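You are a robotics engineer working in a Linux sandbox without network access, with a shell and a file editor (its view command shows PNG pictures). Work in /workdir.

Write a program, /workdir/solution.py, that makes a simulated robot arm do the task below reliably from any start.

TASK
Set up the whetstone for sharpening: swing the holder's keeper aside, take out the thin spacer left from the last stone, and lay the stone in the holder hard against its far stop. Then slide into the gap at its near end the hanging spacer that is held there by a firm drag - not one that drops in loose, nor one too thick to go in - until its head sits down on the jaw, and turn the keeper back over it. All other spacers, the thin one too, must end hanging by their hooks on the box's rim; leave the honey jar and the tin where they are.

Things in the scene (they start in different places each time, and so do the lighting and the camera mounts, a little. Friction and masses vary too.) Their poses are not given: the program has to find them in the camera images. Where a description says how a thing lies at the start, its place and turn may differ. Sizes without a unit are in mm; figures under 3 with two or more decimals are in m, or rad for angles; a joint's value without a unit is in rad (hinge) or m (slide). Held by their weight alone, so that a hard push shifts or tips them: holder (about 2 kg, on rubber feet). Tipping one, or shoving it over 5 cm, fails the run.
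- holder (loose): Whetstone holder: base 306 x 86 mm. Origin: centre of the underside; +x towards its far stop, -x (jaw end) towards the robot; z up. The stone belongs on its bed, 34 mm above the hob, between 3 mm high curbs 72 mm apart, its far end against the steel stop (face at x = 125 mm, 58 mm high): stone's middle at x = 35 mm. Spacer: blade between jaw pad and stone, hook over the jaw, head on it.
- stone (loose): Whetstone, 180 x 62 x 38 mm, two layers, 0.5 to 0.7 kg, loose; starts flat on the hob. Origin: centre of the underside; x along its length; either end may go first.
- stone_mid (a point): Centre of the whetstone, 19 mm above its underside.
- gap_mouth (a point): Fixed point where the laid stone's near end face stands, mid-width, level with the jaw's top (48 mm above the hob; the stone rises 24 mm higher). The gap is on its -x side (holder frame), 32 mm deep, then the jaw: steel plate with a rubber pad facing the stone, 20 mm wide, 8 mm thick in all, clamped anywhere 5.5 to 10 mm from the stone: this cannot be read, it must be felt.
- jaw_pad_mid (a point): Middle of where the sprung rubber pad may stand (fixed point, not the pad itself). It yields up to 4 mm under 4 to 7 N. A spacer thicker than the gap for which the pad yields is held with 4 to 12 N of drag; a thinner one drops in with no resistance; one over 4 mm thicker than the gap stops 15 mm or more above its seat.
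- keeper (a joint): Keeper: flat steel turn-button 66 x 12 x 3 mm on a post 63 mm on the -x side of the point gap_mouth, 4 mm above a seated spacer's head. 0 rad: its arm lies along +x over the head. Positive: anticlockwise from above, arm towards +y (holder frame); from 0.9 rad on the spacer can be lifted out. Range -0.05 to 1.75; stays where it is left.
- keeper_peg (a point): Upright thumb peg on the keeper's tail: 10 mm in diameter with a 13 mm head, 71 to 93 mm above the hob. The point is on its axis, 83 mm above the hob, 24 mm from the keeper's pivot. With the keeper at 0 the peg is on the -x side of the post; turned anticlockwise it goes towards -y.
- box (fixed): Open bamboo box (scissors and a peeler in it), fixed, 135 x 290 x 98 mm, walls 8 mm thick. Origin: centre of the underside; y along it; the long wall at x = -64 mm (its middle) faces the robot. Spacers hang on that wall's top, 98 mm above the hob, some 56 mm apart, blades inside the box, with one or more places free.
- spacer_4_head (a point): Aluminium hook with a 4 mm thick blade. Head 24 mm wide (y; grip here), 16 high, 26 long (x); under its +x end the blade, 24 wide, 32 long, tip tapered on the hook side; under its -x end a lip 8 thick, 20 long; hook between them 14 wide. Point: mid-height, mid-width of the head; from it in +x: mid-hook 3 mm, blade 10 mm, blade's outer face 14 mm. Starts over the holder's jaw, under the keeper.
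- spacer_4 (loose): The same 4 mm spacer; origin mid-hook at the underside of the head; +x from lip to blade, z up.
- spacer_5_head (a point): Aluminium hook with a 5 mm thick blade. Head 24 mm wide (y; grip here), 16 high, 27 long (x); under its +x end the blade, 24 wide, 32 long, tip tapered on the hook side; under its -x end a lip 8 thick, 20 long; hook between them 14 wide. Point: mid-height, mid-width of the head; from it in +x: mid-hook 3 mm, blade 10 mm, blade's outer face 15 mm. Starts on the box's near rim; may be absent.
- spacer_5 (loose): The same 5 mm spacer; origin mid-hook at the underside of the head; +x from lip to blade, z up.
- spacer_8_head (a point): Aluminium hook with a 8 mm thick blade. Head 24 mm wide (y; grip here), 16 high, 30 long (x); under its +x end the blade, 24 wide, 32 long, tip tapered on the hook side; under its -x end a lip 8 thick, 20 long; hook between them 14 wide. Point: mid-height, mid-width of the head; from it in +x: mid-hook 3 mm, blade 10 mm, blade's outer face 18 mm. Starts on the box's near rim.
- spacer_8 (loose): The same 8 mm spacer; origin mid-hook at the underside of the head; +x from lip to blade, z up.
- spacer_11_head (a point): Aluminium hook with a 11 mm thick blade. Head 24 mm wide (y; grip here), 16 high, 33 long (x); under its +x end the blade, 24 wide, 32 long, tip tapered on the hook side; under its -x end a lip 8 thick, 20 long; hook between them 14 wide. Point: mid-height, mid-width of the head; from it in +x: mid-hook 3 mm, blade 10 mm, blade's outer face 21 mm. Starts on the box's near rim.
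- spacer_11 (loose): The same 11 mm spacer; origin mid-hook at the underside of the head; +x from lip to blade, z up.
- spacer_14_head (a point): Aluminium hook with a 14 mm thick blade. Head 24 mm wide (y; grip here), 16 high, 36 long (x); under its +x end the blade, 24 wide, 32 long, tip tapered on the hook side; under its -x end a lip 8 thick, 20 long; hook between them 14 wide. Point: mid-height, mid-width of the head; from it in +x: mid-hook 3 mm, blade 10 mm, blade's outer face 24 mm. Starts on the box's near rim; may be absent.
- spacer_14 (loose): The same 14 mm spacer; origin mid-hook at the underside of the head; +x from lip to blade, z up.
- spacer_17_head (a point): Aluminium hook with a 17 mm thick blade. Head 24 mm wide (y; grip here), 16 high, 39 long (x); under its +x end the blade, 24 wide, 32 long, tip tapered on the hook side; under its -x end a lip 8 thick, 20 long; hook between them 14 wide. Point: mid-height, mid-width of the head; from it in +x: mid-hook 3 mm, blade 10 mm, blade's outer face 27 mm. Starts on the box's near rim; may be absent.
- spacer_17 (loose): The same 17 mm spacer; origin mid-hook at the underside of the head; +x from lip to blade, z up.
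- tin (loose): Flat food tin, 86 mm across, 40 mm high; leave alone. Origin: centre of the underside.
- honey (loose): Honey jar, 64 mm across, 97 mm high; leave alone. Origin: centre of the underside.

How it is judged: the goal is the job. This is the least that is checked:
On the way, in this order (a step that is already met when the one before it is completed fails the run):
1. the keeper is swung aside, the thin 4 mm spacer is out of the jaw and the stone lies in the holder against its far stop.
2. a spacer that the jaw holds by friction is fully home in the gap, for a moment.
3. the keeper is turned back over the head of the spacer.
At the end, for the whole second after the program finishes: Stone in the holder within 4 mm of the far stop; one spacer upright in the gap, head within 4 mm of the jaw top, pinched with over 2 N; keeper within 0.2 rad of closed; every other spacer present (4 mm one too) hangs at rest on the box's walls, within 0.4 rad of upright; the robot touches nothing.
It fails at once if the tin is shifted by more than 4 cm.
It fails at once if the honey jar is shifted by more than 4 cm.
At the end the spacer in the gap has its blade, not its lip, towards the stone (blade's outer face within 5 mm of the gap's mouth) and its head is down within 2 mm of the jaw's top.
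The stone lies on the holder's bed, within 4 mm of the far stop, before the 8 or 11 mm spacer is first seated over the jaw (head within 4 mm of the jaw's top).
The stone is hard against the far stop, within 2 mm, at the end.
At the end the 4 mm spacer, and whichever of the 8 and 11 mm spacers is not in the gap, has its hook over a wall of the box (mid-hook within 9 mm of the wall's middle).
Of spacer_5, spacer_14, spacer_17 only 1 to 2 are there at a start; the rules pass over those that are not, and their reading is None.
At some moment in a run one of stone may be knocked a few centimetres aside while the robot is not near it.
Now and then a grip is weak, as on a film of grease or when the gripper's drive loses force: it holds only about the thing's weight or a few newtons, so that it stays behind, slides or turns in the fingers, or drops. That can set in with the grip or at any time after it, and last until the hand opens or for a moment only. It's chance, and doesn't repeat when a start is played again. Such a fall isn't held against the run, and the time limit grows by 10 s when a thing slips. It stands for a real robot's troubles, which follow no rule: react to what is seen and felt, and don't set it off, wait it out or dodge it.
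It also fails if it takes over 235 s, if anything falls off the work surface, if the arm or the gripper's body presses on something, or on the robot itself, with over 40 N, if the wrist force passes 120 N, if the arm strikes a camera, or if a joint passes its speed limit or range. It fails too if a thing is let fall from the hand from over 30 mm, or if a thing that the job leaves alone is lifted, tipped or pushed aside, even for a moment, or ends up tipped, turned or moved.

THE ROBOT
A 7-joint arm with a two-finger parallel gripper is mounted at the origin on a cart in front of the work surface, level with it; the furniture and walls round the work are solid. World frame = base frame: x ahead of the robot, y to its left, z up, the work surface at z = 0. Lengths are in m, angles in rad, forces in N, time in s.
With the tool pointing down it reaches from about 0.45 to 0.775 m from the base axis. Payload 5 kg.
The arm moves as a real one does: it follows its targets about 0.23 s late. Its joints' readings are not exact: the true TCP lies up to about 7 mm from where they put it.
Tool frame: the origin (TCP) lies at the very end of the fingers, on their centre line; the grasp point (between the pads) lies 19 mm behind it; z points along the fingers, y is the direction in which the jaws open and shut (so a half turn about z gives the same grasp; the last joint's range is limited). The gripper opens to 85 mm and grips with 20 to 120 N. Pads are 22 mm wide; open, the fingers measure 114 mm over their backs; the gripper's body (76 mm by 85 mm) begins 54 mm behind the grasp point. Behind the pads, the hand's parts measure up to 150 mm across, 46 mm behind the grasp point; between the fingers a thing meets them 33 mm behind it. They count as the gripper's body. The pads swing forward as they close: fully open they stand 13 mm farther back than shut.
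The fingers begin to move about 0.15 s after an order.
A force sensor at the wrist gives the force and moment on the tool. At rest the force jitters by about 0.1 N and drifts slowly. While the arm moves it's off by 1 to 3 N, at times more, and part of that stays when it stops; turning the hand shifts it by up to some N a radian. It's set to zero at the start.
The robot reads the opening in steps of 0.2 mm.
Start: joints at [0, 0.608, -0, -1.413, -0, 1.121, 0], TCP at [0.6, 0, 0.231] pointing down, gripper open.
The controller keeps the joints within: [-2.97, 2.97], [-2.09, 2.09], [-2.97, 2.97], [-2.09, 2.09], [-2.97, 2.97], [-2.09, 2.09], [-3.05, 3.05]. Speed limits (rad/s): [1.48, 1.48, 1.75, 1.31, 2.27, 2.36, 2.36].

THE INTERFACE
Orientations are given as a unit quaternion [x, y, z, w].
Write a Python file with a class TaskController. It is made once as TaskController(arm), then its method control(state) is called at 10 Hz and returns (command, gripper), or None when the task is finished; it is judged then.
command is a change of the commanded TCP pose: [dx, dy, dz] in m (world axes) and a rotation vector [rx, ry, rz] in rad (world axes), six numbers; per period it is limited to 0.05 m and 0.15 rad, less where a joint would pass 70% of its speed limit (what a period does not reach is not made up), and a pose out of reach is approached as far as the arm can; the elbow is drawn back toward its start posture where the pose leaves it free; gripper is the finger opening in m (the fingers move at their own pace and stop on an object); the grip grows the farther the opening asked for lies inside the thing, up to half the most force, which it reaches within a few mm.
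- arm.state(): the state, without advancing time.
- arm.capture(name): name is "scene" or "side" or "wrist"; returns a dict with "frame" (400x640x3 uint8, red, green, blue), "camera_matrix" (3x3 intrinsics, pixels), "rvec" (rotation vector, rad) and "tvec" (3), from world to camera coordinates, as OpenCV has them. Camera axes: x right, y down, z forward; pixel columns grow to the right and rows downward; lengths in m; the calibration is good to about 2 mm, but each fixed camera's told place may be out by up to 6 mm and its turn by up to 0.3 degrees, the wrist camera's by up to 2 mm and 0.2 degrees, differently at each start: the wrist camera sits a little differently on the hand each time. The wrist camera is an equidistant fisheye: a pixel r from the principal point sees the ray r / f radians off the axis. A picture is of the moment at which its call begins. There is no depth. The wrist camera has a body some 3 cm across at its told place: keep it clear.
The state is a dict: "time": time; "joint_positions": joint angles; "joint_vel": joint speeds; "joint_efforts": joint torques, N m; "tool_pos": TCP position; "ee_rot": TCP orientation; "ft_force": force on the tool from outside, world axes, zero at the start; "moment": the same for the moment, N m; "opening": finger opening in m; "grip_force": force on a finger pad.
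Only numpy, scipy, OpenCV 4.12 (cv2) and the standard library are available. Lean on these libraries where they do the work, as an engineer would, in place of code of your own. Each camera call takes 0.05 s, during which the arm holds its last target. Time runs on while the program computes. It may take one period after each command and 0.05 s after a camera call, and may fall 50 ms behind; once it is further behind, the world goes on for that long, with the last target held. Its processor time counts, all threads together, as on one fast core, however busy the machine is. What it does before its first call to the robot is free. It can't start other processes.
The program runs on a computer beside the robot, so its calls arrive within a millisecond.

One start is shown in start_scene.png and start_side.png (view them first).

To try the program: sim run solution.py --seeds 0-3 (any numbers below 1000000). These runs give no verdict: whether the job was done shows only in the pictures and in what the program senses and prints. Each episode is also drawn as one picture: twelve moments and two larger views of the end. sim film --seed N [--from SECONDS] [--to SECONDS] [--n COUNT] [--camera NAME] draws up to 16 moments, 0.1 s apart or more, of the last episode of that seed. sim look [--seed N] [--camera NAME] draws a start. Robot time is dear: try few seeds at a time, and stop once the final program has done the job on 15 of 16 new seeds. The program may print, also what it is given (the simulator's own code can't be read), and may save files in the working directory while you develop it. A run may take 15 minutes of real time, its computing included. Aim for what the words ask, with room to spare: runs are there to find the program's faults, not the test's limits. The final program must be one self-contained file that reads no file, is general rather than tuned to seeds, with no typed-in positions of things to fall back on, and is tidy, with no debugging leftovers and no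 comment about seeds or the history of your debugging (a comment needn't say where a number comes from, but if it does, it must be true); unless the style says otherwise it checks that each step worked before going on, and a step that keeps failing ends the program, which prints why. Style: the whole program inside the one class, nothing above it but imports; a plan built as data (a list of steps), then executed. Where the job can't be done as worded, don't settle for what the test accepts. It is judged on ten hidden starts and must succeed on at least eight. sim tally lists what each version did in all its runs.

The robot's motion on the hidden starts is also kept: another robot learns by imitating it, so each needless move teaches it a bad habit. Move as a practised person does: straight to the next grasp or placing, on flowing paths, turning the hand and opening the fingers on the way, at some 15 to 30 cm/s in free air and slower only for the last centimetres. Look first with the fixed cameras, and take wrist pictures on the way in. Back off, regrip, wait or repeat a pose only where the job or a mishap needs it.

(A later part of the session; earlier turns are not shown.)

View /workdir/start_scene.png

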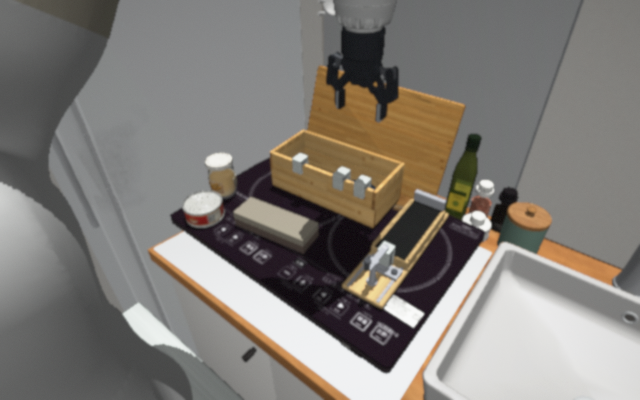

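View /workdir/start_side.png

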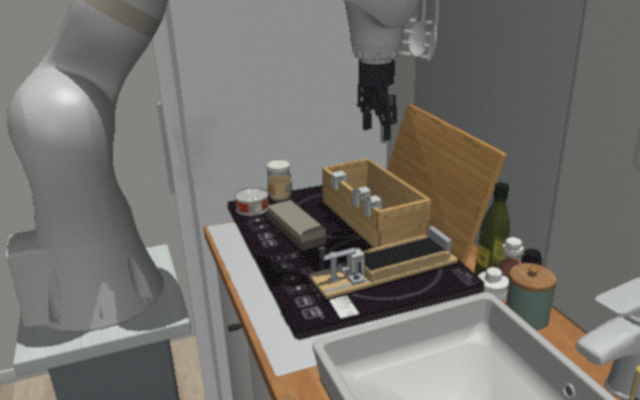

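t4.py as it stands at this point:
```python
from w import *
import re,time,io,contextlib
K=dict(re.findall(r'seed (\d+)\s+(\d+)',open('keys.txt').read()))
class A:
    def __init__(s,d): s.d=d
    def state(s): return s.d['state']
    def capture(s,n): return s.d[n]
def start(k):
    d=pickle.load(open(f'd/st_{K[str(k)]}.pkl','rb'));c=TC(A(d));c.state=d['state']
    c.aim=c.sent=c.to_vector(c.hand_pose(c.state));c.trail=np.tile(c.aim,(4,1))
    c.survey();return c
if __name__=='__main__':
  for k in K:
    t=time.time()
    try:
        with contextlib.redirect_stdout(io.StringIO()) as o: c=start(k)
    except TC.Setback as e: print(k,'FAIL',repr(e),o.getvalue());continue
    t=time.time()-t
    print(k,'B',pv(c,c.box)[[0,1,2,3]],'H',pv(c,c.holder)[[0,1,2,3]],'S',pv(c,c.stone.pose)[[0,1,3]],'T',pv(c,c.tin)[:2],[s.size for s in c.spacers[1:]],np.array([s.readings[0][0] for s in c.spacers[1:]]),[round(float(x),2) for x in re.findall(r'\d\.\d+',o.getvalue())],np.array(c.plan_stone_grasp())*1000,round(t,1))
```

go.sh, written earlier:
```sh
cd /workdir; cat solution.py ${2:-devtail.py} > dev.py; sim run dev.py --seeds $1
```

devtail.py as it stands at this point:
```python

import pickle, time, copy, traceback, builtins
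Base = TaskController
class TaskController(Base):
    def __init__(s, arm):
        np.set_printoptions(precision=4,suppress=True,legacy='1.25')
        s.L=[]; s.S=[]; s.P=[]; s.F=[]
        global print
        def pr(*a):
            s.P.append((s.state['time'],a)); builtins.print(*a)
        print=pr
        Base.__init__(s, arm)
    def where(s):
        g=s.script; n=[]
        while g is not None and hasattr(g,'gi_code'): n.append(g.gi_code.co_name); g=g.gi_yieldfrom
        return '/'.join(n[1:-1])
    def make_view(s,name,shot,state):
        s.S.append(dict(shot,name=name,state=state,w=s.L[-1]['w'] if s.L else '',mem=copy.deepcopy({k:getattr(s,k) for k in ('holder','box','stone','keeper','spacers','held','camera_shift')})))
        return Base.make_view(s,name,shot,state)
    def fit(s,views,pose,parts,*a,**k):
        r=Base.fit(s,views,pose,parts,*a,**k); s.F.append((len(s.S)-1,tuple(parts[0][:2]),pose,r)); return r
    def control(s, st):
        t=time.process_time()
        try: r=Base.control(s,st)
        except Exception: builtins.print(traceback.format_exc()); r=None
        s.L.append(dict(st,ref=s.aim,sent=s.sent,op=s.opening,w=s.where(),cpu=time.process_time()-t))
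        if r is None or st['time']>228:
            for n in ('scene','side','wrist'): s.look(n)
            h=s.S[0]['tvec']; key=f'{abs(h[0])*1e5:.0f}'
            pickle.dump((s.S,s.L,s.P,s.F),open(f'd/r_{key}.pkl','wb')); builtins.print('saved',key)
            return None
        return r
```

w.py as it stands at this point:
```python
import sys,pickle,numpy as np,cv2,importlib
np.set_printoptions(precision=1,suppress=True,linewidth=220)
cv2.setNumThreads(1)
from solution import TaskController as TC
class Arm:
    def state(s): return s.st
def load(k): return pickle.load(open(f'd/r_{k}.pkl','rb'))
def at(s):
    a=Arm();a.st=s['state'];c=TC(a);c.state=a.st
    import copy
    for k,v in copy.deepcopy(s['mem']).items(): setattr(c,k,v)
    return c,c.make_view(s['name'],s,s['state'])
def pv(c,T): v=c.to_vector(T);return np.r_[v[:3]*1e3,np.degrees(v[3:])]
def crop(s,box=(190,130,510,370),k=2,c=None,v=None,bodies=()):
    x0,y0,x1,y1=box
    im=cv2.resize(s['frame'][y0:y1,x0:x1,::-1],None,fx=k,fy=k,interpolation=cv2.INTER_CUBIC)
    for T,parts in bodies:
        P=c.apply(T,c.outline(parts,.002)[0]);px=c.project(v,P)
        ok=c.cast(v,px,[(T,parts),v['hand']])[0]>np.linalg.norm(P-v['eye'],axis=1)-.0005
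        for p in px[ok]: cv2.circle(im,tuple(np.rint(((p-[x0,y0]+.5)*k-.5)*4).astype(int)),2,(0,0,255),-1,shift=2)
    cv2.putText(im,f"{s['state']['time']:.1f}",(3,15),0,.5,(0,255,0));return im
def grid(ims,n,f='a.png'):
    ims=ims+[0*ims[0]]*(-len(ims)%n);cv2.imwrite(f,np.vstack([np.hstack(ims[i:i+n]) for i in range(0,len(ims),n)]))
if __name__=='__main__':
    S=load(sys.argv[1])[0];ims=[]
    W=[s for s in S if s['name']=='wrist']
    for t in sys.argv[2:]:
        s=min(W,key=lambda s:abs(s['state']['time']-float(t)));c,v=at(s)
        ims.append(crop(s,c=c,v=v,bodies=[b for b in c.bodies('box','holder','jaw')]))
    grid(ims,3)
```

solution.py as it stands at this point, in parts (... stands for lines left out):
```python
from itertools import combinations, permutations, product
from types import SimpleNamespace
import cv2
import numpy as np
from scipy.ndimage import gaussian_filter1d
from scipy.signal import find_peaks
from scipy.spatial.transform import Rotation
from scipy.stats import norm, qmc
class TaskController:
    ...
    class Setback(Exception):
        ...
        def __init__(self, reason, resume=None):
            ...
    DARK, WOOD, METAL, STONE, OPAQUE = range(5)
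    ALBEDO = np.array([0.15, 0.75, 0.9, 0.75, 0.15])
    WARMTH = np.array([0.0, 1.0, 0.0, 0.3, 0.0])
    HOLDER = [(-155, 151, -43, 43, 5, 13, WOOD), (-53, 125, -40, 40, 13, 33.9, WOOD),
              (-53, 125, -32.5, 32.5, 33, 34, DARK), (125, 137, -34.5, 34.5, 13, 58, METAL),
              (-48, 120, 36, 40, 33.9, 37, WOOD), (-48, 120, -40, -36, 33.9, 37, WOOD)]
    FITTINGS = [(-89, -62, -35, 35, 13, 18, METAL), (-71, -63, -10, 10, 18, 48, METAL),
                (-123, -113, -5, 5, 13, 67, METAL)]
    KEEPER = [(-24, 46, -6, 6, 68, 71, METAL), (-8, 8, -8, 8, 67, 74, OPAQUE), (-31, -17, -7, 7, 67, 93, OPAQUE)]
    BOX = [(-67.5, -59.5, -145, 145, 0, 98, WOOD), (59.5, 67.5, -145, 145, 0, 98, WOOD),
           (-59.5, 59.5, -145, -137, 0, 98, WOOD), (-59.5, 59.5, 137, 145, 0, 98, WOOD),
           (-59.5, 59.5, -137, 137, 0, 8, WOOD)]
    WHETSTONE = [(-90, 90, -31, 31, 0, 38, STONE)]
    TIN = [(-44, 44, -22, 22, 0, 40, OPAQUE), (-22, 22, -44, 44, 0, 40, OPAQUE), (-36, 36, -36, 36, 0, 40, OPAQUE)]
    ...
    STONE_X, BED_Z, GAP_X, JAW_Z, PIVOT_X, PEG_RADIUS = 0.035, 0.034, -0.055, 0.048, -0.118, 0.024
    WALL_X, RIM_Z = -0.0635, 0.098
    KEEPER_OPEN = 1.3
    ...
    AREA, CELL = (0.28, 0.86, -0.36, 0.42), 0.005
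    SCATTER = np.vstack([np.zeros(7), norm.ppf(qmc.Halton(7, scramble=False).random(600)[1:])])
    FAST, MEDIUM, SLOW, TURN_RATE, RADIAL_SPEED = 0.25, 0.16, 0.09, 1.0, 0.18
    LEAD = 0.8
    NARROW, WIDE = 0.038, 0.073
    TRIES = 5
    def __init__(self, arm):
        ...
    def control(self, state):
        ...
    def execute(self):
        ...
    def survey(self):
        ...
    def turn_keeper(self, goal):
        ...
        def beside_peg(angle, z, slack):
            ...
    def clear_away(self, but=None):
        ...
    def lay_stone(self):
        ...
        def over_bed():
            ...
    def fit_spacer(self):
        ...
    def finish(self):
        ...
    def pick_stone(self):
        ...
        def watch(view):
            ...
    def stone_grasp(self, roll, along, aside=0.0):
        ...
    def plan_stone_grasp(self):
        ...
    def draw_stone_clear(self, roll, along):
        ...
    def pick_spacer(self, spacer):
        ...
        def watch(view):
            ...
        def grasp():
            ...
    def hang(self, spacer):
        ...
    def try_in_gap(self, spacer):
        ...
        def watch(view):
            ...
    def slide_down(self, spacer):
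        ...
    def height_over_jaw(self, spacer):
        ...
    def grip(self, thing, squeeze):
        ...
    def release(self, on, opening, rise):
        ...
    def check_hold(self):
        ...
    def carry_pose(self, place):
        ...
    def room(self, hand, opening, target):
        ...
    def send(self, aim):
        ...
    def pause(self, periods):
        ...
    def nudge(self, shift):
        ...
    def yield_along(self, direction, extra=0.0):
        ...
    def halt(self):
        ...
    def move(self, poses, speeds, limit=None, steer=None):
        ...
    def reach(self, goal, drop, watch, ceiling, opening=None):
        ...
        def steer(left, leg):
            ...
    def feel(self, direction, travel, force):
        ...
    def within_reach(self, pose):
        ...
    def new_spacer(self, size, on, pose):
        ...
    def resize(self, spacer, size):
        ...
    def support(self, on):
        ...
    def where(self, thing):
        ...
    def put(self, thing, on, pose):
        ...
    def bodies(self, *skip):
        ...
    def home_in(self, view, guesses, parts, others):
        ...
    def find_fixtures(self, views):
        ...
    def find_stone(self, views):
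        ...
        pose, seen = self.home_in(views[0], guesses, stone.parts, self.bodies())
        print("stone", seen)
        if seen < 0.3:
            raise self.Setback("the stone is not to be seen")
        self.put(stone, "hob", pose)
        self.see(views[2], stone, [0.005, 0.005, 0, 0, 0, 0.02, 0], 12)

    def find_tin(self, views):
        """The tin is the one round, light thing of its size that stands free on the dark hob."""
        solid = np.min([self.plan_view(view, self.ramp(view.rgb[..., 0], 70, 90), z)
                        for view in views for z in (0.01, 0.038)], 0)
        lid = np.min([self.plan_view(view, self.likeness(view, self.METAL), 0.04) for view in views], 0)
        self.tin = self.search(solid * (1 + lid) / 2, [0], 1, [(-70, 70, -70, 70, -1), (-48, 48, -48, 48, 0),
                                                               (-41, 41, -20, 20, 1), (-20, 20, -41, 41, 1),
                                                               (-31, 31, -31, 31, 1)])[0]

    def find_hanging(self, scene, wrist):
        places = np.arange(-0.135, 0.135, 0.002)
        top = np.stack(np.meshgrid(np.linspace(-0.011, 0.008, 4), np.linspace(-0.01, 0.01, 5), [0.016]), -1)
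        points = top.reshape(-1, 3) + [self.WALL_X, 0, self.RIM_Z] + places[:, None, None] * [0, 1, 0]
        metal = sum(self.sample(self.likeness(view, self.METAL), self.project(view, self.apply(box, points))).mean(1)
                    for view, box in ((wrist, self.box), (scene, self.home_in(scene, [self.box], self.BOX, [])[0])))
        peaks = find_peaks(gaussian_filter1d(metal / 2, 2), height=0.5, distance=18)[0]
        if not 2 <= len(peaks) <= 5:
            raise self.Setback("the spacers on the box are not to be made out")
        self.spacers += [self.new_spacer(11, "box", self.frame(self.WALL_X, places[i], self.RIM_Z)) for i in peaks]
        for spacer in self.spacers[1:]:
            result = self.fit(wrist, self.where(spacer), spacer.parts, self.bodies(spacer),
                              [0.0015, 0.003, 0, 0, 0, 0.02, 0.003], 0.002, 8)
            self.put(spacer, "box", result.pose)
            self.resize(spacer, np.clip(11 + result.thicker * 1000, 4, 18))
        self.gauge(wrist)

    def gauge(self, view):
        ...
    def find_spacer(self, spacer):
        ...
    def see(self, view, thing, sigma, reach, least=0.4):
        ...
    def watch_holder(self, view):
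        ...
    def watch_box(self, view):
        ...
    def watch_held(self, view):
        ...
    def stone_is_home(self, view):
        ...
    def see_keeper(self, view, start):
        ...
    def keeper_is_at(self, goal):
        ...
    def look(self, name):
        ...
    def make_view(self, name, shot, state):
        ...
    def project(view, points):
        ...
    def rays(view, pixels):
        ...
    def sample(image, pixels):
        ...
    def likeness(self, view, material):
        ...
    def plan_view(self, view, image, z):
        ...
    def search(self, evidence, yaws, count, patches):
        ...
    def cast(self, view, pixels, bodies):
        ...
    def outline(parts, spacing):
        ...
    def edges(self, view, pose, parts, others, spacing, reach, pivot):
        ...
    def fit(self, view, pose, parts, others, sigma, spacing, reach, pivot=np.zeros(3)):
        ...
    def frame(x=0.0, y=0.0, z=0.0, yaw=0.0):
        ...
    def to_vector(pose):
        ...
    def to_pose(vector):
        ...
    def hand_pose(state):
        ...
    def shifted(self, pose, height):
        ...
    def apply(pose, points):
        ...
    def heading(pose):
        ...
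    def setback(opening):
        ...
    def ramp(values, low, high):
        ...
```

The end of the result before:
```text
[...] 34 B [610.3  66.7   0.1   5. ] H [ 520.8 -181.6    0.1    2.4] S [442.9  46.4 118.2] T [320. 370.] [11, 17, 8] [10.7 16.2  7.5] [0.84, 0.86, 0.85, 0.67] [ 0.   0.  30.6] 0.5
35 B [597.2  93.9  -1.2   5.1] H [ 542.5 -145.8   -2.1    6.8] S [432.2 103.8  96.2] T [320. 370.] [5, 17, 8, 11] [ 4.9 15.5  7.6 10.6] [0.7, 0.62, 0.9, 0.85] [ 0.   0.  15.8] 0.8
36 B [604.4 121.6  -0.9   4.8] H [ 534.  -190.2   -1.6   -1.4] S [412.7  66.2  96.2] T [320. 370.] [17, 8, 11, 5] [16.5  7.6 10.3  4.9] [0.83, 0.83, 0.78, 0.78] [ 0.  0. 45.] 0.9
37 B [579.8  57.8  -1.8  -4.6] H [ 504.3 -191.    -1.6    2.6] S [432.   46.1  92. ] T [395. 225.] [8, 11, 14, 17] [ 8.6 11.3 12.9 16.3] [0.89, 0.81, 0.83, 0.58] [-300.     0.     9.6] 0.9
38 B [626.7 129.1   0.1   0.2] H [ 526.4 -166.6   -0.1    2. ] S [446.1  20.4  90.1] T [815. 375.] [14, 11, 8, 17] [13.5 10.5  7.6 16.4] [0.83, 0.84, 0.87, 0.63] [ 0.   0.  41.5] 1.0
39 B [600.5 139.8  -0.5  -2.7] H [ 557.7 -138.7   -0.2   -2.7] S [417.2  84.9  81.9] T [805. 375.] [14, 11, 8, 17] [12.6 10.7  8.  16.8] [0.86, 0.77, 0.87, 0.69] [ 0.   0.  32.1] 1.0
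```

```bash
cd /workdir; python3 - <<'E'
s=open('solution.py').read()
a=s.index('    def find_tin');b=s.index('    def find_hanging')
s=s[:a]+'''    def find_tin(self, views):
        """The tin is a light disc with a red label under it."""
        red = [self.ramp(view.rgb[..., 0] / (view.rgb[..., 1] + 10), 1.5, 1.9) for view in views]
        label = np.min([cv2.dilate(self.plan_view(view, image, 0.02), np.ones((35, 35), np.uint8))
                        for view, image in zip(views, red)], 0)
        lid = np.min([self.plan_view(view, self.likeness(view, self.METAL), 0.04) for view in views], 0)
        solid = np.min([self.plan_view(view, self.ramp(view.rgb[..., 0], 70, 90), 0.01) for view in views], 0)
        self.tin = self.search(label * lid * (1 + solid), [0], 1, [
            (-65, 65, -65, 65, -1), (-41, 41, -20, 20, 1), (-20, 20, -41, 41, 1), (-31, 31, -31, 31, 1)])[0]

'''+s[b:]
open('solution.py','w').write(s)
d=open('devtail.py').read()
d=d.replace("{k:getattr(s,k) for k in ('holder','box','stone','keeper','spacers','held','camera_shift')}","{k:getattr(s,k) for k in ('holder','box','stone','keeper','spacers','held','camera_shift','tin','casts')}")
d=d.replace("        if r is None or st['time']>228:","        if r is None or st['time']>228 or np.linalg.norm(st['ft_force'])>100:")
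open('devtail.py','w').write(d)
E
cat > t6.py <<'E'
from t4 import *
ims=[]
for k in K:
    with contextlib.redirect_stdout(io.StringIO()): c=start(k)
    d=c.arm.d;s=dict(d['scene'],state=d['state']);v=c.make_view('scene',s,d['state'])
    ims.append(crop(s,(140,130,380,290),1,c,v,[(c.tin,c.TIN[2:]),(c.stone.pose,c.WHETSTONE)]))
grid(ims,8)
E
python3 t6.py; sh go.sh 4,7,37,12
```

View /workdir/a.png

```text
seed 4: ran (1.77 s, 0.17 s of it while the program computed)
  peaks (forces smoothed over 0.04 s; joint_speed as a share of its limit): {'wrist_N': 0.02, 'joint_speed': 0.0}
  printed:
    fix 0.8338014714419841 0.8016958075079751 0.7765567765567766
    Traceback (most recent call last):
      File "/workdir/dev.py", line 928, in control
        try: r=Base.control(s,st)
               ~~~~~~~~~~~~^^^^^^
      File "/workdir/dev.py", line 82, in control
        return next(self.script, None)
      File "/workdir/dev.py", line 93, in execute
        yield from action(*arguments) or ()
                   ~~~~~~^^^^^^^^^^^^
      File "/workdir/dev.py", line 109, in survey
        self.find_stone(views)
        ~~~~~~~~~~~~~~~^^^^^^^
      File "/workdir/dev.py", line 555, in find_stone
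        pose, seen = self.home_in(views[0], guesses, stone.parts, self.bodies())
                                                                  ~~~~~~~~~~~^^
      File "/workdir/dev.py", line 519, in bodies
        + [(self.where(t), t.parts) for t in (self.stone, *self.spacers)
            ~~~~~~~~~~^^^
    TypeError: TaskController.where() takes 1 positional argument but 2 were given
    
    saved 31419
seed 7: ran (1.68 s, 0.08 s of it while the program computed)
  peaks (forces smoothed over 0.04 s; joint_speed as a share of its limit): {'wrist_N': 0.02, 'joint_speed': 0.0}
  printed:
    fix 0.8021486317118007 0.8121121273705022 0.792818260192871
    Traceback (most recent call last):
      File "/workdir/dev.py", line 928, in control
        try: r=Base.control(s,st)
               ~~~~~~~~~~~~^^^^^^
      File "/workdir/dev.py", line 82, in control
        return next(self.script, None)
      File "/workdir/dev.py", line 93, in execute
        yield from action(*arguments) or ()
                   ~~~~~~^^^^^^^^^^^^
      File "/workdir/dev.py", line 109, in survey
        self.find_stone(views)
        ~~~~~~~~~~~~~~~^^^^^^^
      File "/workdir/dev.py", line 555, in find_stone
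        pose, seen = self.home_in(views[0], guesses, stone.parts, self.bodies())
                                                                  ~~~~~~~~~~~^^
      File "/workdir/dev.py", line 519, in bodies
        + [(self.where(t), t.parts) for t in (self.stone, *self.spacers)
            ~~~~~~~~~~^^^
    TypeError: TaskController.where() takes 1 positional argument but 2 were given
    
    saved 30828
seed 37: ran (1.67 s, 0.07 s of it while the program computed)
  peaks (forces smoothed over 0.04 s; joint_speed as a share of its limit): {'wrist_N': 0.02, 'joint_speed': 0.0}
  printed:
    fix 0.8852886825311379 0.8123817967576847 0.8278549711816751
    Traceback (most recent call last):
      File "/workdir/dev.py", line 928, in control
        try: r=Base.control(s,st)
               ~~~~~~~~~~~~^^^^^^
      File "/workdir/dev.py", line 82, in control
        return next(self.script, None)
      File "/workdir/dev.py", line 93, in execute
        yield from action(*arguments) or ()
                   ~~~~~~^^^^^^^^^^^^
      File "/workdir/dev.py", line 109, in survey
        self.find_stone(views)
        ~~~~~~~~~~~~~~~^^^^^^^
      File "/workdir/dev.py", line 555, in find_stone
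        pose, seen = self.home_in(views[0], guesses, stone.parts, self.bodies())
                                                                  ~~~~~~~~~~~^^
      File "/workdir/dev.py", line 519, in bodies
        + [(self.where(t), t.parts) for t in (self.stone, *self.spacers)
            ~~~~~~~~~~^^^
    TypeError: TaskController.where() takes 1 positional argument but 2 were given
    
    saved 31375
seed 12: ran (1.81 s, 0.21 s of it while the program computed)
  peaks (forces smoothed over 0.04 s; joint_speed as a share of its limit): {'wrist_N': 0.02, 'joint_speed': 0.0}
  printed:
    fix 0.8515364290189794 0.8120654364277545 0.8118597103618618
    Traceback (most recent call last):
      File "/workdir/dev.py", line 928, in control
        try: r=Base.control(s,st)
               ~~~~~~~~~~~~^^^^^^
      File "/workdir/dev.py", line 82, in control
        return next(self.script, None)
      File "/workdir/dev.py", line 93, in execute
        yield from action(*arguments) or ()
                   ~~~~~~^^^^^^^^^^^^
      File "/workdir/dev.py", line 109, in survey
        self.find_stone(views)
        ~~~~~~~~~~~~~~~^^^^^^^
      File "/workdir/dev.py", line 555, in find_stone
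        pose, seen = self.home_in(views[0], guesses, stone.parts, self.bodies())
                                                                  ~~~~~~~~~~~^^
      File "/workdir/dev.py", line 519, in bodies
        + [(self.where(t), t.parts) for t in (self.stone, *self.spacers)
            ~~~~~~~~~~^^^
    TypeError: TaskController.where() takes 1 positional argument but 2 were given
    
    saved 31477
4 run
Traceback (most recent call last):
  File "/workdir/t6.py", line 6, in <module>
    ims.append(crop(s,(140,130,380,290),1,c,v,[(c.tin,c.TIN[2:]),(c.stone.pose,c.WHETSTONE)]))
               ~~~~^^^^^^^^^^^^^^^^^^^^^^^^^^^^^^^^^^^^^^^^^^^^^^^^^^^^^^^^^^^^^^^^^^^^^^^^^^
  File "/workdir/w.py", line 19, in crop
    ok=c.cast(v,px,[(T,parts),v['hand']])[0]>np.linalg.norm(P-v['eye'],axis=1)-.0005
                              ~^^^^^^^^
TypeError: 'types.SimpleNamespace' object is not subscriptable
```

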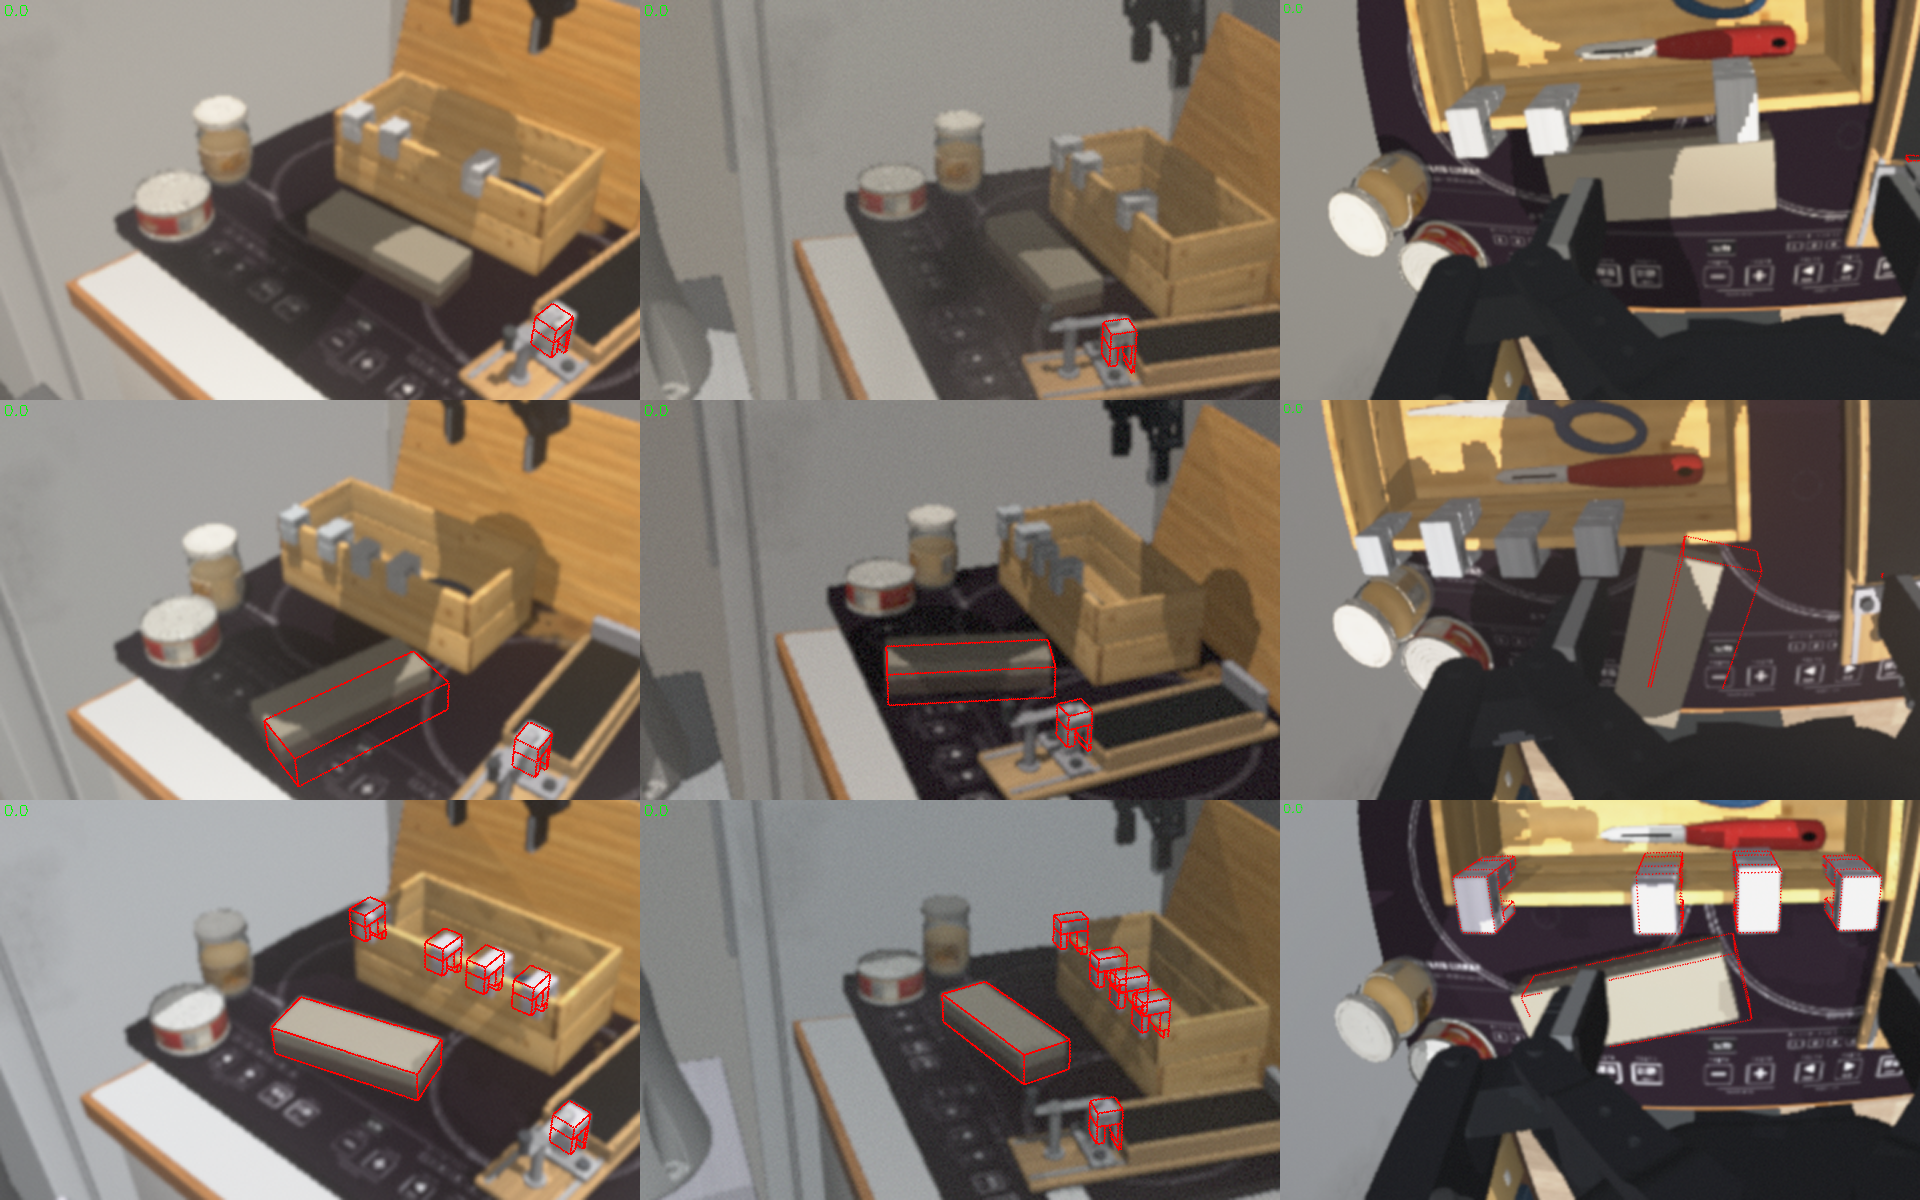

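```bash
cd /workdir; sed -i 's/def where(s)/def stack(s)/; s/w=s.where()/w=s.stack()/' devtail.py; sed -i "s/v\['hand'\]/v.hand/; s/v\['eye'\]/v.eye/; s/c.bodies('box','holder','jaw')/c.bodies(c.BOX,c.HOLDER,c.FITTINGS)/" w.py; python3 t6.py && sh go.sh 4,7,37,12
```

View /workdir/a.png

```text
seed 4: ran (38.38 s, 0.23 s of it while the program computed)
  peaks (forces smoothed over 0.04 s; joint_speed as a share of its limit): {'wrist_N': 31.88, 'joint_speed': 0.38}
  printed:
    fix 0.8338014714419841 0.8016958075079751 0.7765567765567766
    stone 0.6792128910808443
    keeper 1.2649477463529393 0.7440350850423176
    gap 8 loose 0.2848414033050801 False 0.004232289922964767
    gap 11 held 7.095582400644119 False 0.001169869430527784
    keeper -0.009499436876384593 0.9259259259259259
    saved 31419
seed 7: stopped at 17.29 s: the force at the wrist passed 120 N (17.29 s, 0.27 s of it while the program computed)
  peaks (forces smoothed over 0.04 s; joint_speed as a share of its limit): {'wrist_N': 121.52, 'joint_speed': 0.44}
  printed:
    fix 0.8021486317118007 0.8121121273705022 0.792818260192871
    stone 0.642969548123554
    keeper 1.2290823530873862 0.7021276595744681
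    slid 14.7167 0.574468085106383 0.8936170212765957 [ 0.0005 -0.0004 -0.     -0.0096  0.0181 -0.0001]
seed 37: stopped at 11.37 s: the force at the wrist passed 120 N (11.37 s, 0.3 s of it while the program computed)
  peaks (forces smoothed over 0.04 s; joint_speed as a share of its limit): {'wrist_N': 127.45, 'joint_speed': 0.41}
  printed:
    fix 0.8852886825311379 0.8123817967576847 0.8278549711816751
    stone 0.5794382335254982
    keeper 1.2285696398700163 0.7021276595744681
    11.2 s, lay the stone: the hand ran into something
seed 12: ran (41.18 s, 0.18 s of it while the program computed)
  peaks (forces smoothed over 0.04 s; joint_speed as a share of its limit): {'wrist_N': 33.24, 'joint_speed': 0.4}
  printed:
    fix 0.8515364290189794 0.8120654364277545 0.8118597103618618
    stone 0.7078719525322366
    keeper 1.2754278683201101 0.6732988357543945
    slid 7.9333 0.6741476814442702 0.834641508604764 [-0.0007  0.0001 -0.0012  0.0007  0.0235  0.    ]
    gap 8 loose 0.05705867785871469 False 0.004353514108999479
    gap 11 held 7.229001044580322 False 0.0005946926863425878
    keeper -0.01970973972795228 0.933856169382731
    saved 31477
seed 4 drawn, picture: /workdir/pics/film_66_4.png
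seed 7 drawn, picture: /workdir/pics/film_66_7.png
seed 12 drawn, picture: /workdir/pics/film_66_12.png
seed 37 drawn, picture: /workdir/pics/film_66_37.png
4 run
```

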